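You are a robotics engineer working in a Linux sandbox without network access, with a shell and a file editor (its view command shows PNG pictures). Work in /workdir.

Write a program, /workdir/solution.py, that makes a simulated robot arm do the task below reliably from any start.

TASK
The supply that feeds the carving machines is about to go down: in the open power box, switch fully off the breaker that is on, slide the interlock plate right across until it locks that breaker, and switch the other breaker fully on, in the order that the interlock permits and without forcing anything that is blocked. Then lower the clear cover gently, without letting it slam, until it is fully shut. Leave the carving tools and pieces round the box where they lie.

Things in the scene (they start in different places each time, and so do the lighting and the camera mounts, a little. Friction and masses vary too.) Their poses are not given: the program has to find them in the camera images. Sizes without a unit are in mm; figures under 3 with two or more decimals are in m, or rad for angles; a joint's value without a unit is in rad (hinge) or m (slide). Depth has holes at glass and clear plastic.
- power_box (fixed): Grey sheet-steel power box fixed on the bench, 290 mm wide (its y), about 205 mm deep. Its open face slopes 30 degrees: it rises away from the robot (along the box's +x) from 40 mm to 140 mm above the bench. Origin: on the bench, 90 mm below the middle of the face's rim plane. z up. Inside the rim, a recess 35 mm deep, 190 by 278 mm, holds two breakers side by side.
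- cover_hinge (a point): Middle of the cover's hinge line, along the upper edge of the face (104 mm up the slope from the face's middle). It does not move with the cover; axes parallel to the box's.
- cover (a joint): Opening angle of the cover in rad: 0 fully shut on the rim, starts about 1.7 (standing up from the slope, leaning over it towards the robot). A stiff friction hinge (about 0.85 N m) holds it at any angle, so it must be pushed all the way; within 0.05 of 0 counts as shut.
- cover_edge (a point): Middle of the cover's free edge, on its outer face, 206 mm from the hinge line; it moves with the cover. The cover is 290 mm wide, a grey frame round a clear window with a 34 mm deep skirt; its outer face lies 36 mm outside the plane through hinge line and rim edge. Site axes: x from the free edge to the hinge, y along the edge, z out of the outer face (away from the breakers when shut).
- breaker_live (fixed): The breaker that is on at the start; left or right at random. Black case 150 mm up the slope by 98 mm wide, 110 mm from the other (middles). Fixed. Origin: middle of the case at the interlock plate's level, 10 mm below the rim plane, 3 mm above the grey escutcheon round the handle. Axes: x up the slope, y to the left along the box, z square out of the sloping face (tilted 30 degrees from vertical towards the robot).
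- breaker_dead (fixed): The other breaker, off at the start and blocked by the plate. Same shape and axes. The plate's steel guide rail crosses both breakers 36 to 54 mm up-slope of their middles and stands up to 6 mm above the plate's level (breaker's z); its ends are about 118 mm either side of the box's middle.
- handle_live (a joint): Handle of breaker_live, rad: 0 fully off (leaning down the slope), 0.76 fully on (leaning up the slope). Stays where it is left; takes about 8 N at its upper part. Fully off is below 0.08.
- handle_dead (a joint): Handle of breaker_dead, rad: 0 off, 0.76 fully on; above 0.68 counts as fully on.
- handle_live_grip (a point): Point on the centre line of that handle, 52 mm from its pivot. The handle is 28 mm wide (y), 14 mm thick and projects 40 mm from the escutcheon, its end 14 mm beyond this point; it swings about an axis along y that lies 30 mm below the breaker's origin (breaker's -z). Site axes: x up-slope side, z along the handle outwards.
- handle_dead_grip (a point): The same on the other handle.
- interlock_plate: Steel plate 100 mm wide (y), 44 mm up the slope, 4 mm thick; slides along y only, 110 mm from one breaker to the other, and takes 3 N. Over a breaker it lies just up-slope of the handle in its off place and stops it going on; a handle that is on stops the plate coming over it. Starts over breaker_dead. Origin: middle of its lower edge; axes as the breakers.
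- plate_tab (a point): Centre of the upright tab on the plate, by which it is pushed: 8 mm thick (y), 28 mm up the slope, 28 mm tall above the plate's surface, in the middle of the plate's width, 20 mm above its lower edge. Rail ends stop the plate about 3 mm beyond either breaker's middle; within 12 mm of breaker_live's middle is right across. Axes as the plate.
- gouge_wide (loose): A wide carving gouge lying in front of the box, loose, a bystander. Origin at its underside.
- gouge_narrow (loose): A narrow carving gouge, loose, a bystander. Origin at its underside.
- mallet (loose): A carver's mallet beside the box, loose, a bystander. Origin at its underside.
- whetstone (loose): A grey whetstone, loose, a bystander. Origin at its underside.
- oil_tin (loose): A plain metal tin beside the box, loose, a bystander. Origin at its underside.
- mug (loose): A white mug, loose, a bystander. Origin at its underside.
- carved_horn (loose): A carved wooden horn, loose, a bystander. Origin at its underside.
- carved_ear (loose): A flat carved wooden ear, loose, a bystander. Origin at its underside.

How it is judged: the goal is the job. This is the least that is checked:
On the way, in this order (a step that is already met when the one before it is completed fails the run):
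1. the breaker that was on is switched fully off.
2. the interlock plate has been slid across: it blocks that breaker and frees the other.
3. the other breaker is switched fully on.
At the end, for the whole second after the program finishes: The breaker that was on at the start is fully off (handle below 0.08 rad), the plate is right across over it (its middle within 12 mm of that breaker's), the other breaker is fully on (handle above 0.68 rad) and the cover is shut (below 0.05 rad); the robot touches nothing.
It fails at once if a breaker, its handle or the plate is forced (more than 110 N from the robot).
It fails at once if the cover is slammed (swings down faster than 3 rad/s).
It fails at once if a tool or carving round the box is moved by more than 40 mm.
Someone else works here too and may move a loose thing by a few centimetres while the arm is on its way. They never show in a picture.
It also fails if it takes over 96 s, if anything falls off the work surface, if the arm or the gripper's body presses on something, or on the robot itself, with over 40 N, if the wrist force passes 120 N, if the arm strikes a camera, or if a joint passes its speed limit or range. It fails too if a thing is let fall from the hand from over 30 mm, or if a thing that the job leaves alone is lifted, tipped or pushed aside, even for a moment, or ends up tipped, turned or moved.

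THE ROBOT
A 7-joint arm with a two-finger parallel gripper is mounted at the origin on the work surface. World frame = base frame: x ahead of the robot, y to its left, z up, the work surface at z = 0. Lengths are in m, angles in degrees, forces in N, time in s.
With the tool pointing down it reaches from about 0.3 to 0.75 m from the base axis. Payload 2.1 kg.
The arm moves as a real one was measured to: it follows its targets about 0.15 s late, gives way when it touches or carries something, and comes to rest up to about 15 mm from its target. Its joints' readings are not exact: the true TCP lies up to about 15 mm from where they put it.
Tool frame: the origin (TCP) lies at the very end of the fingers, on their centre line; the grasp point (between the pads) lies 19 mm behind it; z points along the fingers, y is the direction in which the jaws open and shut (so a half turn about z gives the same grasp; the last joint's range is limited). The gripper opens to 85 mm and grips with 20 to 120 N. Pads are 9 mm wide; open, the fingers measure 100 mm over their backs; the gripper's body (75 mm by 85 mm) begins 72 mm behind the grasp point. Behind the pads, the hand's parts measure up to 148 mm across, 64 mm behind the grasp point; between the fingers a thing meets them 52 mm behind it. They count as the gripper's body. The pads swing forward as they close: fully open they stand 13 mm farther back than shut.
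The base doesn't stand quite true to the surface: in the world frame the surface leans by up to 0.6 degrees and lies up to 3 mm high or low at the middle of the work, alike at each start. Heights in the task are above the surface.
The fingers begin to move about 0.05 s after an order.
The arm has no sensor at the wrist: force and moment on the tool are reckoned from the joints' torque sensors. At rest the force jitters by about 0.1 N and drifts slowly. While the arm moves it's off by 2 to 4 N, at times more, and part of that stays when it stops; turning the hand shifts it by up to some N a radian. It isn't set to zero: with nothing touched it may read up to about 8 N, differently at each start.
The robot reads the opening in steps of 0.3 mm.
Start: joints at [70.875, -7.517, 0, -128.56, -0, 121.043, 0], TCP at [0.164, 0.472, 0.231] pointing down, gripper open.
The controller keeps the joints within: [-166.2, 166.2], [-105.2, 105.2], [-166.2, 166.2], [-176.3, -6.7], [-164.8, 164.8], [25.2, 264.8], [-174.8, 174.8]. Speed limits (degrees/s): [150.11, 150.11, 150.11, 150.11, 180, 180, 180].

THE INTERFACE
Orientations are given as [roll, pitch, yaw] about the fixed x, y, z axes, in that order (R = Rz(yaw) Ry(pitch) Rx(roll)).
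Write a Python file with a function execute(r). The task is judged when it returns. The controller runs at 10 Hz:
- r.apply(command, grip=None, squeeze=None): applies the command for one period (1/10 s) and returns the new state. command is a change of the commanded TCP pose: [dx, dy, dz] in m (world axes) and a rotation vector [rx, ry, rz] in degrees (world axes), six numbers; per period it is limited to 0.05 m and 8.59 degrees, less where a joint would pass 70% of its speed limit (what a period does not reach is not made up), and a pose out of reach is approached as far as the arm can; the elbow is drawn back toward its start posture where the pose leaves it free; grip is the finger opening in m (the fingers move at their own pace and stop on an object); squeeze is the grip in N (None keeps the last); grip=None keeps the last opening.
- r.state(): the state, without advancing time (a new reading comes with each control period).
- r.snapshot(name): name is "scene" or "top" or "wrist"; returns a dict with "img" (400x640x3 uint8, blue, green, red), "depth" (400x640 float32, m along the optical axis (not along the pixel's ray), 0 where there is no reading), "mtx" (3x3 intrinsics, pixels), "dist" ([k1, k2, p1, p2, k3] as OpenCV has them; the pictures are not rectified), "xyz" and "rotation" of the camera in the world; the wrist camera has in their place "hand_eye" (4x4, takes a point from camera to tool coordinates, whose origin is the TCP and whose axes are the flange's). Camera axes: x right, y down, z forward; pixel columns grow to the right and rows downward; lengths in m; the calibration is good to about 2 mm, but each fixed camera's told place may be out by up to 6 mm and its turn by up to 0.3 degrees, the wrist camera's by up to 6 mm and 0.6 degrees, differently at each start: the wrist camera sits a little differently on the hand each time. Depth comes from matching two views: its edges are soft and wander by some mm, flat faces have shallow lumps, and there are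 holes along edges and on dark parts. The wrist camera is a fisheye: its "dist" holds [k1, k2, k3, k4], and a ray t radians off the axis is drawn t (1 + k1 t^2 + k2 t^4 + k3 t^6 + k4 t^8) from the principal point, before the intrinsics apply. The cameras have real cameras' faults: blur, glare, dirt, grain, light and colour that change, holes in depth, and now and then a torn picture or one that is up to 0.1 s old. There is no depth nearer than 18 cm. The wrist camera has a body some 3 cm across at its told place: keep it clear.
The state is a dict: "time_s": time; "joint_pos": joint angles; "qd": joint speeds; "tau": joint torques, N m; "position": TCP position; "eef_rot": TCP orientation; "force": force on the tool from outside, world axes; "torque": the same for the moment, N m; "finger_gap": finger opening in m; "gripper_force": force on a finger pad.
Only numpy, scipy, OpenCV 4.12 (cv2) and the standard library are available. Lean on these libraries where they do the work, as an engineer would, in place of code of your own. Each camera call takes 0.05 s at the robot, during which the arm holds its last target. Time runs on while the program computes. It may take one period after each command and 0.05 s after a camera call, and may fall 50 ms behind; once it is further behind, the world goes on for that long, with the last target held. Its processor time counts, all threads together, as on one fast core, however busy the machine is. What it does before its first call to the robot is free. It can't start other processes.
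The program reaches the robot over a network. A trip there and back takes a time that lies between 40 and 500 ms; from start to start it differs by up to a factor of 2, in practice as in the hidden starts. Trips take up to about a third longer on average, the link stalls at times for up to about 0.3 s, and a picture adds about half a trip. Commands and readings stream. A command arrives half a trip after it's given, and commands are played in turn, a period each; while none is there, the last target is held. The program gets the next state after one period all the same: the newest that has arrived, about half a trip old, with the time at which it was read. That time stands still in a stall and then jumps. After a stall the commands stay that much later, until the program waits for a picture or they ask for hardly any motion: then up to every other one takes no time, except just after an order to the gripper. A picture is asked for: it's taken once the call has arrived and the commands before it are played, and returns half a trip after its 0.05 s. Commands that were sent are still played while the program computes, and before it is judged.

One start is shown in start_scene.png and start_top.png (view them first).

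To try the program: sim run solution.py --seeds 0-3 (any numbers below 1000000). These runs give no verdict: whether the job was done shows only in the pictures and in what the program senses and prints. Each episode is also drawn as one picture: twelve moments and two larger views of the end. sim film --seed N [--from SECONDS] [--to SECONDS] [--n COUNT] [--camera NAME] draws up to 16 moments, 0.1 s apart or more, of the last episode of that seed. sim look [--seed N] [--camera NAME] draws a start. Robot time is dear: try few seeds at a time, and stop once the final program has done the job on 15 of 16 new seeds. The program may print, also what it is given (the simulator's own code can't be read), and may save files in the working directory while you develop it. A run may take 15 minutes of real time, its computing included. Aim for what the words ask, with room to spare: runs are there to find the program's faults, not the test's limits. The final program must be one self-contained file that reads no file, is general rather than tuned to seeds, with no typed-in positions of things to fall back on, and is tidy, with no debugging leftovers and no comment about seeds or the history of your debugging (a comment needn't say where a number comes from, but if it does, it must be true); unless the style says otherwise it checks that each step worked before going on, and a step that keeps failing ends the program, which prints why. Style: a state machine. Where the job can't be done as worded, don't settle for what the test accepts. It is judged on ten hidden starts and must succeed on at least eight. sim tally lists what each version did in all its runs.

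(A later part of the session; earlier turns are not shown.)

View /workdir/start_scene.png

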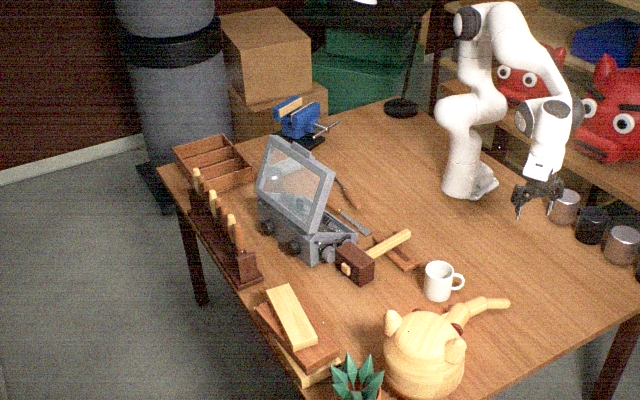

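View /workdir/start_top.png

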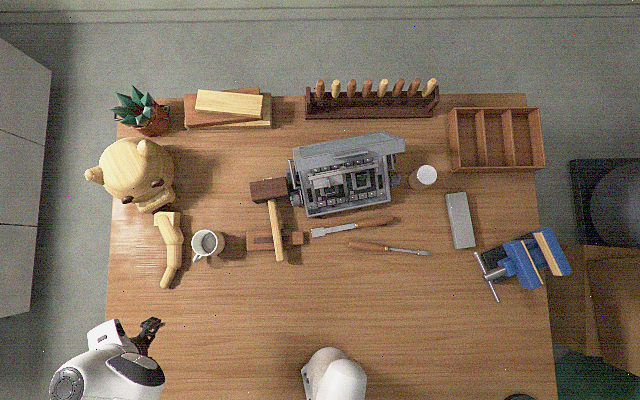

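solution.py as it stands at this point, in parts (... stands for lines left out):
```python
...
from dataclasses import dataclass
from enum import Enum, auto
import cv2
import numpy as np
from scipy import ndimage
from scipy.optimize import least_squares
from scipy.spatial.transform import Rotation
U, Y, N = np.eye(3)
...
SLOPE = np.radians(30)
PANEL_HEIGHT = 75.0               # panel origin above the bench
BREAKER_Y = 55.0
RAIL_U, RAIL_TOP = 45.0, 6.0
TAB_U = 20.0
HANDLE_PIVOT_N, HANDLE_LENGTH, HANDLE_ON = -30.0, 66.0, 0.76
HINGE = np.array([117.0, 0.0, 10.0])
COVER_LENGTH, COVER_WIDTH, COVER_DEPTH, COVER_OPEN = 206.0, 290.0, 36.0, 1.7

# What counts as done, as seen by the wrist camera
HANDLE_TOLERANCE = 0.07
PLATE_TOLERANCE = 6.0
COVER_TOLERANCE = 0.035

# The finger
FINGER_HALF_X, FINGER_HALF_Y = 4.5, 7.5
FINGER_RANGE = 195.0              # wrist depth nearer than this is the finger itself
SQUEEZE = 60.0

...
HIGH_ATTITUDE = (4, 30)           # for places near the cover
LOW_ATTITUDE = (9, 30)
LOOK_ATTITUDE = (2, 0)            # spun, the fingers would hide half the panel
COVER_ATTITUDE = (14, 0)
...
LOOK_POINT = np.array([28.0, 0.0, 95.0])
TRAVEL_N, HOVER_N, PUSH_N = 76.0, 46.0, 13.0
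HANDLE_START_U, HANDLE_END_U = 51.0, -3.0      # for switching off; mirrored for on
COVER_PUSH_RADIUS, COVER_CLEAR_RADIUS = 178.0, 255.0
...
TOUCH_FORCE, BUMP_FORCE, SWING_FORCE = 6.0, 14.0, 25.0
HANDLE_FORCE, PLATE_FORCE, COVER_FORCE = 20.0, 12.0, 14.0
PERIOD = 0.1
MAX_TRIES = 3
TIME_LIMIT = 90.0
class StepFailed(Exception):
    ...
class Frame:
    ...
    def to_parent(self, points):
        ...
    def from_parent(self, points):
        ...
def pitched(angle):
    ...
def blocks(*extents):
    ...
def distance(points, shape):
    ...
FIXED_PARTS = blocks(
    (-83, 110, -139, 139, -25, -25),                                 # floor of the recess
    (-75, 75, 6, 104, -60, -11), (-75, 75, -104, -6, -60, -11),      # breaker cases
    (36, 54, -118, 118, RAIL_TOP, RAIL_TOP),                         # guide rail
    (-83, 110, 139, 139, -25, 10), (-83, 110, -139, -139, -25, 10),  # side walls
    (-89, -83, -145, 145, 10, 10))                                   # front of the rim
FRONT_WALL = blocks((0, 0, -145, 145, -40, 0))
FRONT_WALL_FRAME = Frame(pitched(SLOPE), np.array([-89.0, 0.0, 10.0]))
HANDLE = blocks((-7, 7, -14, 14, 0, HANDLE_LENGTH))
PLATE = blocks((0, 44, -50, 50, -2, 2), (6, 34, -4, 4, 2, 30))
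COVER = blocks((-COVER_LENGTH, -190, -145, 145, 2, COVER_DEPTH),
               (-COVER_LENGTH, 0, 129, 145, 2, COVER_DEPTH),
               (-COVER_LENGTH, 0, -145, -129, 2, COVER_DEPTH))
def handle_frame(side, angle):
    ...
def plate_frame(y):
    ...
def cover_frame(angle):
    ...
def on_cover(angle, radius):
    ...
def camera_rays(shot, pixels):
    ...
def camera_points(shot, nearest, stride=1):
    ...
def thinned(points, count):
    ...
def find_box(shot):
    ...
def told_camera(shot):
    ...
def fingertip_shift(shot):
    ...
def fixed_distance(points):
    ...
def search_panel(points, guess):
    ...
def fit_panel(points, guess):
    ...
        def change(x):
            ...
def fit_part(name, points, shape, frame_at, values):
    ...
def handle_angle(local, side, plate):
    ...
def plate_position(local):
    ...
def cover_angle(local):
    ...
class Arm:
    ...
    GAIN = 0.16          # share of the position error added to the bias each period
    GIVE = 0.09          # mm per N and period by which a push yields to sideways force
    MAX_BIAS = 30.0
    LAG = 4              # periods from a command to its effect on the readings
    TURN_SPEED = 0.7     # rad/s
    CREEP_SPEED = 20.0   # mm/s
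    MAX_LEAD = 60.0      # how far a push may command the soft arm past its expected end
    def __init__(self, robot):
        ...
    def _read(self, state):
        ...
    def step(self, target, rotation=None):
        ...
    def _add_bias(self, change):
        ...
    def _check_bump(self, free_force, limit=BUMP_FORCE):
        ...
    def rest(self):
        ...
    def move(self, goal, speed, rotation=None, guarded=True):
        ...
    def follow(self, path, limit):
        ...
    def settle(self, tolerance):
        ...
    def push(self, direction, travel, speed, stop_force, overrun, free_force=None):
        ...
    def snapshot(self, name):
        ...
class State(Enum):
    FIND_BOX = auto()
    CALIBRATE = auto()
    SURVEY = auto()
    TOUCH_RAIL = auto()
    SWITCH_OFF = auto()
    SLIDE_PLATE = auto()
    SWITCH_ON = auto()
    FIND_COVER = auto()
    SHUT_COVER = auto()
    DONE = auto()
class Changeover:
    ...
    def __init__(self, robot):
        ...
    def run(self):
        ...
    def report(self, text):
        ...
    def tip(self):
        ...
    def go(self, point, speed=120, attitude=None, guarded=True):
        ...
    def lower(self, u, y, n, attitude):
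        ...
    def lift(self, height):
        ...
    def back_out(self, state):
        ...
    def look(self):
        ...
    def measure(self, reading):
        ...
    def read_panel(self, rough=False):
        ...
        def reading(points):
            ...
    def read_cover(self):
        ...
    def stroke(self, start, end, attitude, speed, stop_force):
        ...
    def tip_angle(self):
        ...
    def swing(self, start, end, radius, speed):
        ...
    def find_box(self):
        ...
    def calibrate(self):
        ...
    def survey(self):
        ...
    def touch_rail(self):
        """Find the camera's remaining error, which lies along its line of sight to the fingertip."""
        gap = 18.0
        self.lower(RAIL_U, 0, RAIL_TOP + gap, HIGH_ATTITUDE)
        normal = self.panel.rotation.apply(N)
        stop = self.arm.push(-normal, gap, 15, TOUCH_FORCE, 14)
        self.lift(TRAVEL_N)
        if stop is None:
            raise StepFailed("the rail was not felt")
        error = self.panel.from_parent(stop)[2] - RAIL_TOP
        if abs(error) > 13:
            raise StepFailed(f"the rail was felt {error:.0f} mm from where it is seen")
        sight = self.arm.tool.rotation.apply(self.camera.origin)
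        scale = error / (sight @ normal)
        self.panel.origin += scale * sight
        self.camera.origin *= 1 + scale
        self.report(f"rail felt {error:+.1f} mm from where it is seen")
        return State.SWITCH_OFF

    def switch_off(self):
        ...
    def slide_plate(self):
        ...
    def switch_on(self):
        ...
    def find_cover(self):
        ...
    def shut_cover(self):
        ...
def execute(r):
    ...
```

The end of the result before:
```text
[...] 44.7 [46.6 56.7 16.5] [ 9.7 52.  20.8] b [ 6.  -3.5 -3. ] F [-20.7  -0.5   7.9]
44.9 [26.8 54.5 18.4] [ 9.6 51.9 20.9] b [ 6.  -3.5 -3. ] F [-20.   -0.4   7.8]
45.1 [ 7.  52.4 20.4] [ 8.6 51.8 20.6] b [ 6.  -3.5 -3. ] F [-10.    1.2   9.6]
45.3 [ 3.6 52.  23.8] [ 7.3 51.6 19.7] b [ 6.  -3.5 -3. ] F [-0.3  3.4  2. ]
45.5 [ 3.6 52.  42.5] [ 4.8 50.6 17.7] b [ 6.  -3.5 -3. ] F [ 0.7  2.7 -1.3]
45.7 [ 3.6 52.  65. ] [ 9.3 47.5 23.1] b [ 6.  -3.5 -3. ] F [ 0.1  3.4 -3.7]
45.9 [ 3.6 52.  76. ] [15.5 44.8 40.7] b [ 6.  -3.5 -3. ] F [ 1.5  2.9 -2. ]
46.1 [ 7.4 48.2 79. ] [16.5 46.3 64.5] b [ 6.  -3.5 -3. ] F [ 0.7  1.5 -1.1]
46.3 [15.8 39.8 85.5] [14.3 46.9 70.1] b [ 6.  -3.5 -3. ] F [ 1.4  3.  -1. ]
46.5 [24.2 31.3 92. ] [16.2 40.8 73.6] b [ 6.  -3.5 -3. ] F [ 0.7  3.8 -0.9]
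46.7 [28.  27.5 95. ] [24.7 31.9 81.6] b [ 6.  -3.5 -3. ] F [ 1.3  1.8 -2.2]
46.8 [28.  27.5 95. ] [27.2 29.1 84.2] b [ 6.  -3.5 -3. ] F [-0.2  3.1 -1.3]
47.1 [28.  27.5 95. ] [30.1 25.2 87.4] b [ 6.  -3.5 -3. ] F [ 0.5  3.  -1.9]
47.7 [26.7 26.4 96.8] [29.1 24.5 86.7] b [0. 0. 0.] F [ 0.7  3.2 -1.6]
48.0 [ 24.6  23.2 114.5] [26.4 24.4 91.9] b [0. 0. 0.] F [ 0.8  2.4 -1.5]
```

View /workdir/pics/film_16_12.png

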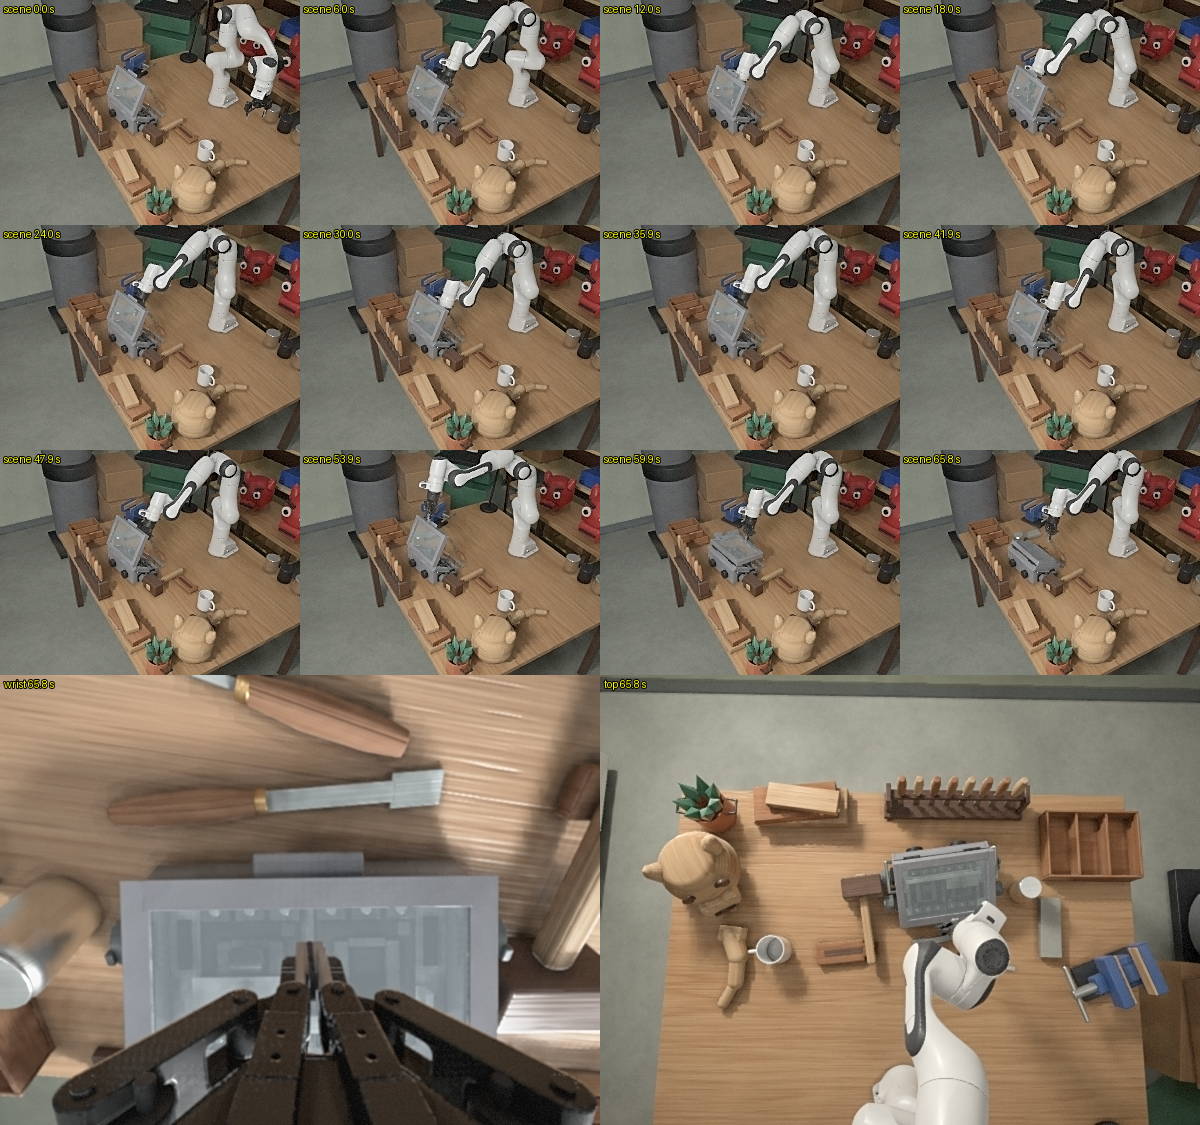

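```bash
cd /workdir; python3 - <<'E'
s=open('solution.py').read()
def rep(a,b,c=1):
    global s
    assert s.count(a)==1,a
    s=s.replace(a,b)
rep("TOUCH_FORCE, 14)\n        self.lift(TRAVEL_N)\n","TOUCH_FORCE, 14)\n        self.go([LOOK_POINT[0], 0, TRAVEL_N], 80, guarded=False)\n")
rep("COVER_TOLERANCE = 0.035","COVER_TOLERANCE = 0.025")
open('solution.py','w').write(s)
E
cat solution.py wrap.txt > dev.py; cat >> dev.py <<'E'
_push=Arm.push; _n=[0]
def push(self,d,travel,speed,f,over,ff=None):
    _n[0]+=1
    if _n[0]==4: travel-=14; over=0      # switch-on cut short
    if _n[0]==6: travel=1; over=2        # cover left ajar
    return _push(self,d,travel,speed,f,over,ff)
Arm.push=push
E
sim run dev.py --seeds 14; cat solution.py
```

```text
seed 14: ran (84.72 s, 0.47 s of it while the program computed)
  peaks (forces smoothed over 0.04 s; joint_speed as a share of its limit): {'wrist_N': 22.25, 'joint_speed': 0.43}
  printed:
      0.2 s  box at [640. -26.] mm
      1.2 s  wrist camera shifted by [-4.   2.3  1.1] mm
      6.2 s  handles left 0.75, right 0.01 rad, plate at -55 mm
     12.7 s  rail felt -0.3 mm from where it is seen
     24.7 s  handles left -0.01, right 0.02 rad, plate at -56 mm
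     36.4 s  handles left -0.01, right 0.02 rad, plate at 59 mm
     44.7 s  handles left -0.01, right 0.59 rad, plate at 58 mm
     44.7 s  SWITCH_ON failed (try 1): the other breaker is not fully on
     56.4 s  handles left -0.02, right 0.77 rad, plate at 58 mm
     60.4 s  cover at 1.63 rad
     72.0 s  cover at 0.07 rad
     72.0 s  SHUT_COVER failed (try 1): the cover is not shut
     83.3 s  cover at -0.01 rad
     83.3 s  done: breakers changed over and cover shut
    data/r_16215794043736.pkl
seed 14 drawn, picture: /workdir/pics/film_17_14.png
1 run
"""Change over the two breakers in the power box and shut its cover.

The shut fingers serve as one pushing finger. The top camera finds the box
roughly, the wrist camera fits a model of the panel, and a light touch on the
guide rail settles its height. Every push ends on force and is then checked in
a new wrist picture.

Lengths are in mm and angles in rad. The panel frame (u, y, n) has its origin
midway between the breakers at the plate's level: u runs up the slope, y to the
left, n out of the face.
"""
from dataclasses import dataclass
from enum import Enum, auto

import cv2
import numpy as np
from scipy import ndimage
from scipy.optimize import least_squares
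from scipy.spatial.transform import Rotation

U, Y, N = np.eye(3)

# The box
SLOPE = np.radians(30)
PANEL_HEIGHT = 75.0               # panel origin above the bench
BREAKER_Y = 55.0
RAIL_U, RAIL_TOP = 45.0, 6.0
TAB_U = 20.0
HANDLE_PIVOT_N, HANDLE_LENGTH, HANDLE_ON = -30.0, 66.0, 0.76
HINGE = np.array([117.0, 0.0, 10.0])
COVER_LENGTH, COVER_WIDTH, COVER_DEPTH, COVER_OPEN = 206.0, 290.0, 36.0, 1.7

# What counts as done, as seen by the wrist camera
HANDLE_TOLERANCE = 0.07
PLATE_TOLERANCE = 6.0
COVER_TOLERANCE = 0.025

# The finger
FINGER_HALF_X, FINGER_HALF_Y = 4.5, 7.5
FINGER_RANGE = 195.0              # wrist depth nearer than this is the finger itself
SQUEEZE = 60.0

# Attitudes of the hand in the panel frame, as (lean up the slope, spin about the finger) in degrees.
# Some lean keeps the wrist from straightening, where the elbow would swing out; the spin turns the
# bulge of the arm's last link away from the open cover.
HIGH_ATTITUDE = (4, 30)           # for places near the cover
LOW_ATTITUDE = (9, 30)
LOOK_ATTITUDE = (2, 0)            # spun, the fingers would hide half the panel
COVER_ATTITUDE = (14, 0)

# Places of the fingertip
LOOK_POINT = np.array([28.0, 0.0, 95.0])
TRAVEL_N, HOVER_N, PUSH_N = 76.0, 46.0, 13.0
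HANDLE_START_U, HANDLE_END_U = 51.0, -3.0      # for switching off; mirrored for on
COVER_PUSH_RADIUS, COVER_CLEAR_RADIUS = 178.0, 255.0

# Forces in N at which a motion ends
TOUCH_FORCE, BUMP_FORCE, SWING_FORCE = 6.0, 14.0, 25.0
HANDLE_FORCE, PLATE_FORCE, COVER_FORCE = 20.0, 12.0, 14.0

PERIOD = 0.1
MAX_TRIES = 3
TIME_LIMIT = 90.0


class StepFailed(Exception):
    """A step did not have the result it should have."""


# ---------------------------------------------------------------- geometry

@dataclass
class Frame:
    """A rigid frame, given in its parent."""
    rotation: Rotation
    origin: np.ndarray

    def to_parent(self, points):
        return self.rotation.apply(points) + self.origin

    def from_parent(self, points):
        return self.rotation.apply(points - self.origin, inverse=True)


def pitched(angle):
    """The turn about y that tips n towards +u."""
    return Rotation.from_rotvec(angle * Y)


def blocks(*extents):
    """Blocks (u0, u1, y0, y1, n0, n1) as their centres and half sizes."""
    ends = np.array(extents, float).reshape(-1, 3, 2)
    return ends.mean(axis=2), (ends[..., 1] - ends[..., 0]) / 2


def distance(points, shape):
    """Signed distance from each point to a union of blocks."""
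    centres, halves = shape
    d = np.abs(points[:, None] - centres) - halves
    return (np.linalg.norm(np.maximum(d, 0), axis=2) + np.minimum(d.max(axis=2), 0)).min(axis=1)


# Thin walls are given by their visible sides alone, so that a fit cannot settle on the hidden ones.
FIXED_PARTS = blocks(
    (-83, 110, -139, 139, -25, -25),                                 # floor of the recess
    (-75, 75, 6, 104, -60, -11), (-75, 75, -104, -6, -60, -11),      # breaker cases
    (36, 54, -118, 118, RAIL_TOP, RAIL_TOP),                         # guide rail
    (-83, 110, 139, 139, -25, 10), (-83, 110, -139, -139, -25, 10),  # side walls
    (-89, -83, -145, 145, 10, 10))                                   # front of the rim
FRONT_WALL = blocks((0, 0, -145, 145, -40, 0))
FRONT_WALL_FRAME = Frame(pitched(SLOPE), np.array([-89.0, 0.0, 10.0]))
HANDLE = blocks((-7, 7, -14, 14, 0, HANDLE_LENGTH))
PLATE = blocks((0, 44, -50, 50, -2, 2), (6, 34, -4, 4, 2, 30))
COVER = blocks((-COVER_LENGTH, -190, -145, 145, 2, COVER_DEPTH),
               (-COVER_LENGTH, 0, 129, 145, 2, COVER_DEPTH),
               (-COVER_LENGTH, 0, -145, -129, 2, COVER_DEPTH))


def handle_frame(side, angle):
    return Frame(pitched(angle - HANDLE_ON / 2), np.array([0.0, side * BREAKER_Y, HANDLE_PIVOT_N]))


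def plate_frame(y):
    return Frame(Rotation.identity(), y * Y)


def cover_frame(angle):
    return Frame(pitched(angle), HINGE)


def on_cover(angle, radius):
    """Point in the plane of the cover's outer face, at `radius` along it from the hinge."""
    return cover_frame(angle).to_parent(np.array([-radius, 0.0, COVER_DEPTH]))


# -------------------------------------------------------------- perception

def camera_rays(shot, pixels):
    """Rays (x, y, 1) in the camera frame through pixels (column, row)."""
    undistort = cv2.fisheye.undistortPoints if "hand_eye" in shot else cv2.undistortPoints
    xy = undistort(np.asarray(pixels, float).reshape(-1, 1, 2),
                   np.asarray(shot["mtx"], float), np.asarray(shot["dist"], float))[:, 0]
    return np.c_[xy, np.ones(len(xy))]


def camera_points(shot, nearest, stride=1):
    """Points in the camera frame, and the rows and columns they come from."""
    depth = shot["depth"][::stride, ::stride] * 1000
    rows, cols = np.nonzero(depth > nearest)
    if len(rows) == 0:
        raise StepFailed("the camera gives no depth")
    return camera_rays(shot, np.c_[cols, rows] * stride) * depth[rows, cols, None], rows, cols


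def thinned(points, count):
    return points[::max(1, len(points) // count)]


def find_box(shot):
    """Rough panel frame from the top camera: the open cover's free edge is a long, high bar."""
    camera = Frame(Rotation.from_euler("xyz", shot["rotation"], degrees=True),
                   np.asarray(shot["xyz"]) * 1000)
    points, rows, cols = camera_points(shot, 0)
    points = camera.to_parent(points)
    bar = pitched(-SLOPE).apply(
        cover_frame(COVER_OPEN).to_parent(np.array([-COVER_LENGTH, 0.0, COVER_DEPTH / 2])))
    high = np.abs(points[:, 2] - PANEL_HEIGHT - bar[2]) < 30
    points, rows, cols = points[high], rows[high], cols[high]
    mask = np.zeros(shot["depth"].shape, bool)
    mask[rows, cols] = True
    labels = ndimage.label(ndimage.binary_dilation(mask, iterations=2))[0][rows, cols]
    for label in np.flatnonzero(np.bincount(labels, minlength=1) > 400):
        xy = points[labels == label, :2]
        across = np.linalg.eigh(np.cov(xy.T))[1][:, 0]
        across *= np.sign(across @ xy.mean(axis=0))
        yaw = Rotation.from_euler("z", np.arctan2(across[1], across[0]))
        low, high = np.percentile(yaw.apply(points[labels == label], inverse=True), [2, 98], axis=0)
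        if abs(high[1] - low[1] - COVER_WIDTH) < 35 and high[0] - low[0] < 70:
            x, y, _ = (low + high) / 2
            return Frame(yaw * pitched(-SLOPE), yaw.apply([x - bar[0], y, PANEL_HEIGHT]))
    raise StepFailed("the open cover is not seen from above")


def told_camera(shot):
    """The wrist camera's frame in the tool frame, as calibrated."""
    hand_eye = np.asarray(shot["hand_eye"])
    return Frame(Rotation.from_matrix(hand_eye[:3, :3]), hand_eye[:3, 3] * 1000)


def fingertip_shift(shot):
    """Shift of the wrist camera on the hand that explains where the shut fingertip is seen.

    The finger shows as a patch without (far) depth. Its upper right corner is
    sharp, whereas the stereo shadow hides its left. None if it is not found.
    """
    camera = told_camera(shot)
    corner = np.array([-FINGER_HALF_X, -FINGER_HALF_Y, 0.0])
    expected = camera.from_parent(corner)
    col, row = (np.asarray(shot["mtx"]) @ expected / expected[2])[:2].astype(int)
    reach = 35
    window = shot["depth"][row - reach:row + reach, col - reach:col + reach] * 1000
    near = window < 0.9 * np.median(window[:10])
    labels = ndimage.label(ndimage.binary_opening(near, np.ones((7, 7))))[0]
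    own = labels[-1, reach // 2]
    rows, cols = np.nonzero(labels == own)
    top = rows.min()
    if own == 0 or not 0 < top < 2 * reach - 7:
        return None
    right = cols[rows == top + 2].max()
    seen = camera_rays(shot, [col - reach + right, row - reach + top + 1])[0] * expected[2]
    shift = corner - camera.to_parent(seen)
    return shift if np.linalg.norm(shift) < 13 else None


def fixed_distance(points):
    return np.minimum(distance(points, FIXED_PARTS),
                      distance(FRONT_WALL_FRAME.from_parent(points), FRONT_WALL))


def search_panel(points, guess):
    """The shift of a rough panel frame, on a coarse grid, that best suits the world points."""
    local = guess.from_parent(points)
    local = thinned(local[(np.abs(local - [-20, 0, 0]) < [95, 150, 55]).all(axis=1)], 400)
    shifts = np.mgrid[-24:25:8, -24:25:8, -24:25:6].reshape(3, -1).T
    scores = [np.exp(-(fixed_distance(local - shift) / 5) ** 2).sum() for shift in shifts]
    return Frame(guess.rotation, guess.to_parent(shifts[np.argmax(scores)]))


def fit_panel(points, guess):
    """Panel frame that lays the fixed parts on the world points, fitted at ever finer scales."""
    panel = guess
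    for scale in (5, 2.5, 1.5):
        local = panel.from_parent(points)
        u, y, n = local.T
        moving = (np.abs(u) < 35) & (np.abs(y) > 4) & (np.abs(y) < 110)
        on_panel = (u > -108) & (u < 70) & (np.abs(y) < 142 + scale) & (np.abs(n) < 45)
        local = thinned(local[on_panel & ~moving], 1200)
        if len(local) < 400:
            raise StepFailed("too little of the panel is seen")

        def change(x):
            return Frame(Rotation.from_rotvec(x[3:] / 100), x[:3])

        fit = least_squares(lambda x: fixed_distance(change(x).from_parent(local)), np.zeros(6),
                            loss="cauchy", f_scale=scale, max_nfev=12, ftol=1e-3)
        step = change(fit.x)
        panel = Frame(panel.rotation * step.rotation, panel.to_parent(step.origin))
    share = np.mean(np.abs(fit.fun) < 3)
    if share < 0.72:
        raise StepFailed(f"the panel's model fits only {share:.0%} of the picture")
    return panel


def fit_part(name, points, shape, frame_at, values):
    """The joint value among `values` that puts the most points on a moving part's surface."""
    points = thinned(points, 800)
    scores = [np.exp(-(distance(frame_at(value).from_parent(points), shape) / 2.5) ** 2).sum()
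              for value in values] if len(points) else [0]
    if max(scores) < 25:
        raise StepFailed(f"the {name} is not seen")
    return values[np.argmax(scores)]


def handle_angle(local, side, plate):
    u, y, n = local.T
    near = (np.abs(u) < 42) & (np.abs(y - side * BREAKER_Y) < 12) & (n > 15) & (n < 42)
    near &= (u < 0) | (np.abs(y - plate) > 25)      # not the plate's tab
    return fit_part("handle", local[near], HANDLE, lambda angle: handle_frame(side, angle),
                    np.arange(-0.1, HANDLE_ON + 0.1, 0.01))


def plate_position(local):
    u, y, n = local.T
    near = (u > 4) & (u < 32) & (np.abs(y) < 110) & (n > -1) & (n < 35)
    return fit_part("plate", local[near], PLATE, plate_frame, np.arange(-65.0, 66.0))


def cover_angle(local):
    radius = np.linalg.norm((local - HINGE)[:, ::2], axis=1)
    near = (radius > 100) & (radius < 220) & (np.abs(local[:, 1]) < 150) & (local[:, 2] > 36)
    return fit_part("cover", local[near], COVER, cover_frame, np.arange(-0.06, 2.0, 0.01))


# ------------------------------------------------------------------ motion

class Arm:
    """Moves the shut fingertip along straight lines in the world.

    Friction leaves the arm short of its commands, so they carry a bias that is
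    learnt from the measured position.
    """
    GAIN = 0.16          # share of the position error added to the bias each period
    GIVE = 0.09          # mm per N and period by which a push yields to sideways force
    MAX_BIAS = 30.0
    LAG = 4              # periods from a command to its effect on the readings
    TURN_SPEED = 0.7     # rad/s
    CREEP_SPEED = 20.0   # mm/s
    MAX_LEAD = 60.0      # how far a push may command the soft arm past its expected end

    def __init__(self, robot):
        self.robot = robot
        self._read(robot.state())
        self.target = self.tool.origin.copy()
        self.command = Frame(self.tool.rotation, self.target.copy())
        self.bias = np.zeros(3)

    def _read(self, state):
        self.state = state
        self.tool = Frame(Rotation.from_euler("xyz", state["eef_rot"], degrees=True),
                          np.asarray(state["position"]) * 1000)
        self.force = np.asarray(state["force"])

    def step(self, target, rotation=None):
        """One control period."""
        rotation = self.command.rotation if rotation is None else rotation
        position = target + self.bias
        turn = (rotation * self.command.rotation.inv()).as_rotvec(degrees=True)
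        change = np.r_[(position - self.command.origin) / 1000, turn]
        self._read(self.robot.apply(change, grip=0.0, squeeze=SQUEEZE))
        self.target, self.command = target, Frame(rotation, position)

    def _add_bias(self, change):
        self.bias = np.clip(self.bias + change, -self.MAX_BIAS, self.MAX_BIAS)

    def _check_bump(self, free_force, limit=BUMP_FORCE):
        load = np.linalg.norm(self.force - free_force)
        if load > limit:
            self.target = self.tool.origin.copy()
            raise StepFailed(f"the hand met something on its way ({load:.0f} N)")

    def rest(self):
        """Hold the target until the arm has stopped."""
        for count in range(15):
            before, time_before = self.tool.origin, self.state["time_s"]
            self.step(self.target)
            fresh = self.state["time_s"] - time_before > PERIOD / 2
            if count >= self.LAG - 1 and fresh and np.linalg.norm(self.tool.origin - before) < 0.5:
                break

    def move(self, goal, speed, rotation=None, guarded=True):
        """Send a smooth straight move at a mean `speed` in mm/s; the arm may still be catching up."""
        start, start_rotation, free_force = self.target, self.command.rotation, self.force
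        turn = np.zeros(3) if rotation is None else (rotation * start_rotation.inv()).as_rotvec()
        seconds = max(np.linalg.norm(goal - start) / speed, np.linalg.norm(turn) / self.TURN_SPEED, 0.3)
        for t in np.linspace(0, 1, int(np.ceil(seconds / PERIOD)) + 1)[1:]:
            s = t * t * (3 - 2 * t)
            self.step(start + s * (goal - start), Rotation.from_rotvec(s * turn) * start_rotation)
            if guarded:
                self._check_bump(free_force)

    def follow(self, path, limit):
        """Send one point of `path` each period, unless the load passes `limit`."""
        free_force = self.force
        for point in path:
            self.step(point)
            self._check_bump(free_force, limit)

    def settle(self, tolerance):
        """Bring the fingertip to the target."""
        self.rest()
        free_force = self.force
        for _ in range(25):
            if np.linalg.norm(self.target - self.tool.origin) < tolerance:
                return
            self._add_bias(self.GAIN * (self.target - self.tool.origin))
            self.step(self.target)
            self._check_bump(free_force)
        miss = np.linalg.norm(self.target - self.tool.origin)
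        if miss > 3 * tolerance:
            raise StepFailed(f"the arm stays {miss:.0f} mm from its target")

    def push(self, direction, travel, speed, stop_force, overrun, free_force=None):
        """Advance until something resists with `stop_force`, which is expected after `travel`.

        Sideways the finger keeps to its line softly, so that it can follow a
        handle's arc. It goes at most `overrun` too far, and is unloaded at the
        end. Returns where the fingertip was stopped, or None if it was not.
        """
        start, free_bias = self.target, self.bias
        free_force = self.force if free_force is None else free_force
        sent, stop = 0.0, None
        while stop is None and sent < travel + self.MAX_LEAD:
            if (self.tool.origin - start) @ direction > travel + overrun:
                break
            sent += (speed if sent < travel else min(speed, self.CREEP_SPEED)) * PERIOD
            self.step(start + sent * direction)
            load = self.force - free_force
            drift = self.GAIN / 2 * (self.target - self.tool.origin) + self.GIVE * load
            self._add_bias(drift - (drift @ direction) * direction)
            if -load @ direction > stop_force or np.linalg.norm(load) > 2 * stop_force + 5:
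                stop = self.tool.origin.copy()
        self.target, self.bias = self.command.origin - free_bias, free_bias
        self.move(self.tool.origin - 6 * direction, 80, guarded=False)
        return stop

    def snapshot(self, name):
        shot = self.robot.snapshot(name)
        self._read(self.robot.state())
        return shot


# ----------------------------------------------------------- state machine

class State(Enum):
    FIND_BOX = auto()
    CALIBRATE = auto()
    SURVEY = auto()
    TOUCH_RAIL = auto()
    SWITCH_OFF = auto()
    SLIDE_PLATE = auto()
    SWITCH_ON = auto()
    FIND_COVER = auto()
    SHUT_COVER = auto()
    DONE = auto()


class Changeover:
    """Each state's method does a step, checks it and returns the next state, or raises StepFailed."""

    def __init__(self, robot):
        self.arm = Arm(robot)
        self.panel = None      # panel frame in the world
        self.camera = None     # wrist camera frame in the tool frame
        self.live = None       # side of the breaker that was on: +1 left, -1 right
        self.cover = None      # last measured cover angle

    def run(self):
        steps = {State.FIND_BOX: self.find_box, State.CALIBRATE: self.calibrate,
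                 State.SURVEY: self.survey, State.TOUCH_RAIL: self.touch_rail,
                 State.SWITCH_OFF: self.switch_off, State.SLIDE_PLATE: self.slide_plate,
                 State.SWITCH_ON: self.switch_on, State.FIND_COVER: self.find_cover,
                 State.SHUT_COVER: self.shut_cover}
        state, tries = State.FIND_BOX, 0
        while state is not State.DONE:
            try:
                state, tries = steps[state](), 0
            except StepFailed as failure:
                tries += 1
                self.report(f"{state.name} failed (try {tries}): {failure}")
                self.back_out(state)
                if tries == MAX_TRIES or self.arm.state["time_s"] > TIME_LIMIT:
                    self.report(f"giving up at {state.name}: {failure}")
                    return
        self.report("done: breakers changed over and cover shut")

    # Helpers, all in panel coordinates

    def report(self, text):
        print(f"{self.arm.state['time_s']:5.1f} s  {text}")

    def tip(self):
        return self.panel.from_parent(self.arm.tool.origin)

    def go(self, point, speed=120, attitude=None, guarded=True):
        rotation = None
        if attitude is not None:
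            lean, spin = attitude
            rotation = self.panel.rotation * Rotation.from_euler("YXZ", [lean, 180, spin], degrees=True)
        self.arm.move(self.panel.to_parent(np.asarray(point, float)), speed, rotation, guarded)

    def lower(self, u, y, n, attitude):
        """Arrive from above, so that the bias learnt here holds for the rest of the way down."""
        self.go([u, y, TRAVEL_N], attitude=attitude)
        self.go([u, y, n], 50)
        self.arm.settle(2.5)

    def lift(self, height):
        u, y, n = self.panel.from_parent(self.arm.target)
        if n < height:
            self.go([u, y, height], 80, guarded=False)

    def back_out(self, state):
        """Free the finger after a failed step."""
        if state in (State.TOUCH_RAIL, State.SWITCH_OFF, State.SLIDE_PLATE, State.SWITCH_ON):
            self.lift(TRAVEL_N)
        elif state is State.SHUT_COVER:
            self.go(on_cover(self.tip_angle() + 0.1, COVER_CLEAR_RADIUS), guarded=False)
        self.arm.rest()

    def look(self):
        """World points from the wrist camera, with the arm at rest."""
        shot = self.arm.snapshot("wrist")
        points = camera_points(shot, FINGER_RANGE, stride=2)[0]
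        return self.arm.tool.to_parent(self.camera.to_parent(points))

    def measure(self, reading):
        """Result of `reading` on new wrist pictures. More are added while it fails, to fill holes."""
        self.arm.rest()
        clouds = [self.look()]
        while True:
            clouds.append(self.look())
            try:
                return reading(np.vstack(clouds))
            except StepFailed:
                if len(clouds) > MAX_TRIES:
                    raise

    def read_panel(self, rough=False):
        """Refit the panel; returns both handles' angles by side, and the plate's y."""
        def reading(points):
            panel = fit_panel(points, search_panel(points, self.panel) if rough else self.panel)
            local = panel.from_parent(points)
            plate = plate_position(local)
            return panel, {side: handle_angle(local, side, plate) for side in (1, -1)}, plate

        self.panel, handles, plate = self.measure(reading)
        self.report(f"handles left {handles[1]:.2f}, right {handles[-1]:.2f} rad, plate at {plate:.0f} mm")
        return handles, plate

    def read_cover(self):
        self.cover = self.measure(lambda points: cover_angle(self.panel.from_parent(points)))
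        self.report(f"cover at {self.cover:.2f} rad")

    def stroke(self, start, end, attitude, speed, stop_force):
        """Lower the finger at `start` (u, y), push to the stop near `end`, withdraw and look."""
        start, end = np.array([*start, PUSH_N]), np.array([*end, PUSH_N])
        self.lower(*start[:2], HOVER_N, attitude)
        self.go(start, 35)
        self.arm.settle(2.5)
        travel = np.linalg.norm(end - start)
        self.arm.push(self.panel.rotation.apply(end - start) / travel, travel, speed, stop_force, 10)
        self.lift(TRAVEL_N)
        self.go(LOOK_POINT + end[1] / 2 * Y, attitude=LOOK_ATTITUDE, guarded=False)
        return self.read_panel()

    def tip_angle(self):
        """Cover angle at which the plane of its outer face would pass through the fingertip."""
        u, _, n = self.tip() - HINGE
        return np.arctan2(n, -u) - np.arcsin(COVER_DEPTH / np.hypot(u, n))

    def swing(self, start, end, radius, speed):
        """Move about the hinge from one cover angle to another, at `speed` in rad/s."""
        angles = np.linspace(start, end, int(abs(end - start) / (speed * PERIOD)) + 2)[1:]
        self.arm.follow([self.panel.to_parent(on_cover(angle, radius)) for angle in angles], SWING_FORCE)

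    # States

    def find_box(self):
        self.arm.step(self.arm.target)    # starts the fingers shutting
        self.panel = find_box(self.arm.snapshot("top"))
        self.report(f"box at {self.panel.origin[:2].round()} mm")
        return State.CALIBRATE

    def calibrate(self):
        for _ in range(20):
            if self.arm.state["finger_gap"] < 0.001:
                break
            self.arm.step(self.arm.target)
        else:
            raise StepFailed("the fingers do not shut")
        shots = [self.arm.snapshot("wrist") for _ in range(3)]
        shifts = [shift for shift in map(fingertip_shift, shots) if shift is not None]
        self.camera = told_camera(shots[0])
        if shifts:
            shift = np.median(shifts, axis=0)
            self.camera.origin += shift
            self.report(f"wrist camera shifted by {shift.round(1)} mm")
        else:
            self.report("fingertip not seen: the wrist camera's calibration is used as told")
        return State.SURVEY

    def survey(self):
        if np.linalg.norm(self.tip() - LOOK_POINT) > 100:
            self.go(LOOK_POINT + [-60, 0, 60], 200, LOOK_ATTITUDE, guarded=False)
        self.go(LOOK_POINT, attitude=LOOK_ATTITUDE, guarded=False)
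        handles, plate = self.read_panel(rough=True)
        self.live = max(handles, key=handles.get)
        if handles[self.live] - handles[-self.live] < HANDLE_ON / 2 or plate * self.live > 0:
            raise StepFailed("expected one breaker on and the plate over the other")
        return State.TOUCH_RAIL

    def touch_rail(self):
        """Find the camera's remaining error, which lies along its line of sight to the fingertip."""
        gap = 18.0
        self.lower(RAIL_U, 0, RAIL_TOP + gap, HIGH_ATTITUDE)
        normal = self.panel.rotation.apply(N)
        stop = self.arm.push(-normal, gap, 15, TOUCH_FORCE, 14)
        self.go([LOOK_POINT[0], 0, TRAVEL_N], 80, guarded=False)
        if stop is None:
            raise StepFailed("the rail was not felt")
        error = self.panel.from_parent(stop)[2] - RAIL_TOP
        if abs(error) > 13:
            raise StepFailed(f"the rail was felt {error:.0f} mm from where it is seen")
        sight = self.arm.tool.rotation.apply(self.camera.origin)
        scale = error / (sight @ normal)
        self.panel.origin += scale * sight
        self.camera.origin *= 1 + scale
        self.report(f"rail felt {error:+.1f} mm from where it is seen")
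        return State.SWITCH_OFF

    def switch_off(self):
        y = self.live * BREAKER_Y
        handles, _ = self.stroke((HANDLE_START_U, y), (HANDLE_END_U, y), HIGH_ATTITUDE, 25, HANDLE_FORCE)
        if handles[self.live] > HANDLE_TOLERANCE:
            raise StepFailed("the live breaker is not fully off")
        return State.SLIDE_PLATE

    def slide_plate(self):
        behind_tab = 13.0      # half the tab and half the finger
        _, plate = self.stroke((TAB_U, -self.live * (BREAKER_Y + behind_tab + 13)),
                               (TAB_U, self.live * (BREAKER_Y - behind_tab)),
                               LOW_ATTITUDE, 45, PLATE_FORCE)
        if plate * self.live < BREAKER_Y - PLATE_TOLERANCE:
            raise StepFailed("the plate is not right across")
        return State.SWITCH_ON

    def switch_on(self):
        y = -self.live * BREAKER_Y
        handles, _ = self.stroke((-HANDLE_START_U, y), (-HANDLE_END_U, y), LOW_ATTITUDE, 25, HANDLE_FORCE)
        if handles[-self.live] < HANDLE_ON - HANDLE_TOLERANCE:
            raise StepFailed("the other breaker is not fully on")
        return State.FIND_COVER

    def find_cover(self):
        self.arm.bias[:] = 0
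        if self.tip()[2] < COVER_LENGTH:
            self.go(on_cover(1.0, COVER_CLEAR_RADIUS), 120, guarded=False)
        self.go(on_cover(COVER_OPEN + 0.1, COVER_CLEAR_RADIUS), 110, COVER_ATTITUDE)
        self.read_cover()
        return State.SHUT_COVER

    def shut_cover(self):
        """Hook the finger behind the cover, swing it down about the hinge and press it home."""
        behind, nearly_shut = max(self.cover + 0.14, 0.6), 0.12
        self.swing(self.tip_angle(), behind, COVER_CLEAR_RADIUS, 0.5)
        self.go(on_cover(behind, COVER_LENGTH + 25), 60)
        self.arm.settle(4)
        self.go(on_cover(behind, COVER_PUSH_RADIUS), 50)
        self.arm.settle(3)
        free_force = self.arm.force
        self.swing(behind, nearly_shut, COVER_PUSH_RADIUS, 0.3)
        self.arm.push(-self.panel.rotation.apply(N), nearly_shut * COVER_PUSH_RADIUS, 25,
                      COVER_FORCE, 10, free_force)
        self.lift(HINGE[2] + COVER_DEPTH + 80)
        self.read_cover()
        if self.cover > COVER_TOLERANCE:
            raise StepFailed("the cover is not shut")
        return State.DONE


def execute(r):
    Changeover(r).run()
```

```bash
cd /workdir; python3 - <<'E'
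s=open('solution.py').read()
def rep(a,b,c=1):
    global s
    assert s.count(a)==1,a
    s=s.replace(a,b)
rep("SWING_FORCE = 6.0,","SWING_FORCE = 8.0,")
rep("""settles its height. Every push ends on force and is then checked in
a new wrist picture.""","""settles its height. Every push is limited in force and travel, and
its result is checked in new wrist pictures.""")
rep("TIME_LIMIT = 90.0\n","TIME_LIMIT = 90.0                 # no step is tried again after this many seconds\n")
rep("HINGE = np.array([117.0, 0.0, 10.0])\n","HINGE = np.array([117.0, 0.0, 10.0])      # in the panel frame\n")
rep("        self.arm.bias[:] = 0\n","        self.arm.bias = np.zeros(3)      # it was learnt going down\n")
rep("""    def find_cover(self):
""",'''    def find_cover(self):
        """Rise in front of the open cover, pass over its edge and measure its angle."""
''')
rep("""    def calibrate(self):
""",'''    def calibrate(self):
        """Correct the wrist camera's place on the hand from where it sees the fingertip."""
''')
rep("""    def survey(self):
""",'''    def survey(self):
        """Fit the panel from close by and find which breaker is on."""
''')
open('solution.py','w').write(s)
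E
sim run solution.py --seeds 100-107 | tee f1.txt
```

```text
seed 100: ran (64.37 s, 0.18 s of it while the program computed)
  peaks (forces smoothed over 0.04 s; joint_speed as a share of its limit): {'wrist_N': 24.25, 'joint_speed': 0.47}
  printed:
      0.2 s  box at [646. -16.] mm
      1.3 s  wrist camera shifted by [-5.3  0.   1.5] mm
      6.8 s  handles left -0.00, right 0.75 rad, plate at 56 mm
     12.8 s  rail felt +0.5 mm from where it is seen
     24.2 s  handles left -0.00, right -0.01 rad, plate at 55 mm
     34.4 s  handles left 0.01, right -0.01 rad, plate at -59 mm
     46.1 s  handles left 0.77, right -0.02 rad, plate at -58 mm
     50.0 s  cover at 1.64 rad
     63.0 s  cover at -0.01 rad
     63.0 s  done: breakers changed over and cover shut
seed 101: ran (74.98 s, 0.2 s of it while the program computed)
  peaks (forces smoothed over 0.04 s; joint_speed as a share of its limit): {'wrist_N': 23.56, 'joint_speed': 0.45}
  printed:
      0.2 s  box at [650. -30.] mm
      1.2 s  wrist camera shifted by [-4.5  1.4  1.3] mm
      6.3 s  handles left -0.01, right 0.73 rad, plate at 55 mm
     12.9 s  rail felt -3.0 mm from where it is seen
     28.9 s  handles left -0.00, right -0.02 rad, plate at 55 mm
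     43.2 s  handles left -0.00, right -0.02 rad, plate at -58 mm
     57.0 s  handles left 0.77, right -0.02 rad, plate at -58 mm
     60.9 s  cover at 1.67 rad
     73.6 s  cover at -0.01 rad
     73.6 s  done: breakers changed over and cover shut
seed 102: ran (66.49 s, 0.21 s of it while the program computed)
  peaks (forces smoothed over 0.04 s; joint_speed as a share of its limit): {'wrist_N': 24.36, 'joint_speed': 0.51}
  printed:
      0.2 s  box at [603. -91.] mm
      1.2 s  wrist camera shifted by [ 2.5 -0.  -0.7] mm
      6.4 s  handles left -0.00, right 0.73 rad, plate at 55 mm
     12.6 s  rail felt +5.0 mm from where it is seen
     24.8 s  handles left 0.01, right -0.00 rad, plate at 56 mm
     36.2 s  handles left -0.00, right -0.01 rad, plate at -58 mm
     47.6 s  handles left 0.77, right -0.01 rad, plate at -59 mm
     51.8 s  cover at 1.62 rad
     65.2 s  cover at -0.01 rad
     65.2 s  done: breakers changed over and cover shut
seed 103: ran (64.03 s, 0.3 s of it while the program computed)
  peaks (forces smoothed over 0.04 s; joint_speed as a share of its limit): {'wrist_N': 23.26, 'joint_speed': 0.38}
  printed:
      0.2 s  box at [ 667. -104.] mm
      1.3 s  wrist camera shifted by [-3.6  2.7  1. ] mm
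      6.6 s  handles left 0.01, right 0.76 rad, plate at 56 mm
     12.7 s  rail felt -0.8 mm from where it is seen
     24.1 s  handles left 0.01, right -0.01 rad, plate at 55 mm
     34.5 s  handles left 0.01, right -0.01 rad, plate at -58 mm
     45.8 s  handles left 0.78, right -0.01 rad, plate at -58 mm
     50.0 s  cover at 1.76 rad
     62.7 s  cover at -0.01 rad
     62.7 s  done: breakers changed over and cover shut
seed 104: ran (63.29 s, 0.18 s of it while the program computed)
  peaks (forces smoothed over 0.04 s; joint_speed as a share of its limit): {'wrist_N': 23.45, 'joint_speed': 0.33}
  printed:
      0.2 s  box at [642.  51.] mm
      1.1 s  wrist camera shifted by [-4.5 -1.3  1.2] mm
      5.5 s  handles left 0.74, right 0.02 rad, plate at -55 mm
     11.6 s  rail felt -1.6 mm from where it is seen
     22.9 s  handles left -0.01, right 0.01 rad, plate at -56 mm
     33.2 s  handles left -0.02, right 0.01 rad, plate at 59 mm
     44.4 s  handles left -0.02, right 0.77 rad, plate at 58 mm
     48.3 s  cover at 1.71 rad
     62.0 s  cover at -0.01 rad
     62.0 s  done: breakers changed over and cover shut
seed 105: ran (64.64 s, 0.2 s of it while the program computed)
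  peaks (forces smoothed over 0.04 s; joint_speed as a share of its limit): {'wrist_N': 24.57, 'joint_speed': 0.47}
  printed:
      0.2 s  box at [649.   5.] mm
      1.2 s  wrist camera shifted by [-0.6  5.4  0.2] mm
      6.0 s  handles left -0.01, right 0.76 rad, plate at 55 mm
     12.1 s  rail felt -0.8 mm from where it is seen
     24.3 s  handles left -0.00, right -0.01 rad, plate at 55 mm
     34.7 s  handles left -0.00, right -0.01 rad, plate at -59 mm
     46.2 s  handles left 0.77, right -0.00 rad, plate at -58 mm
     50.3 s  cover at 1.63 rad
     63.3 s  cover at -0.01 rad
     63.3 s  done: breakers changed over and cover shut
seed 106: ran (65.72 s, 0.12 s of it while the program computed)
  peaks (forces smoothed over 0.04 s; joint_speed as a share of its limit): {'wrist_N': 24.98, 'joint_speed': 0.44}
  printed:
      0.2 s  box at [653. 118.] mm
      1.5 s  wrist camera shifted by [-1.9  1.4  0.5] mm
      6.3 s  handles left 0.01, right 0.75 rad, plate at 56 mm
     12.6 s  rail felt -3.0 mm from where it is seen
     23.9 s  handles left 0.01, right -0.01 rad, plate at 56 mm
     34.5 s  handles left 0.01, right -0.01 rad, plate at -59 mm
     46.4 s  handles left 0.77, right -0.02 rad, plate at -58 mm
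     50.3 s  cover at 1.71 rad
     64.4 s  cover at -0.01 rad
     64.4 s  done: breakers changed over and cover shut
seed 107: ran (64.12 s, 0.12 s of it while the program computed)
  peaks (forces smoothed over 0.04 s; joint_speed as a share of its limit): {'wrist_N': 23.9, 'joint_speed': 0.48}
  printed:
      0.2 s  box at [646.  -7.] mm
      1.1 s  wrist camera shifted by [-0.6  2.2  0.2] mm
      6.2 s  handles left -0.00, right 0.74 rad, plate at 56 mm
     12.2 s  rail felt +1.9 mm from where it is seen
     23.7 s  handles left -0.00, right -0.02 rad, plate at 55 mm
     34.2 s  handles left -0.00, right -0.01 rad, plate at -59 mm
     45.8 s  handles left 0.77, right -0.01 rad, plate at -58 mm
     49.6 s  cover at 1.72 rad
     62.8 s  cover at -0.01 rad
     62.8 s  done: breakers changed over and cover shut
seed 100 drawn, picture: /workdir/pics/film_25_100.png
seed 101 drawn, picture: /workdir/pics/film_25_101.png
seed 102 drawn, picture: /workdir/pics/film_25_102.png
seed 103 drawn, picture: /workdir/pics/film_25_103.png
seed 104 drawn, picture: /workdir/pics/film_25_104.png
seed 105 drawn, picture: /workdir/pics/film_25_105.png
seed 106 drawn, picture: /workdir/pics/film_25_106.png
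seed 107 drawn, picture: /workdir/pics/film_25_107.png
8 run
```

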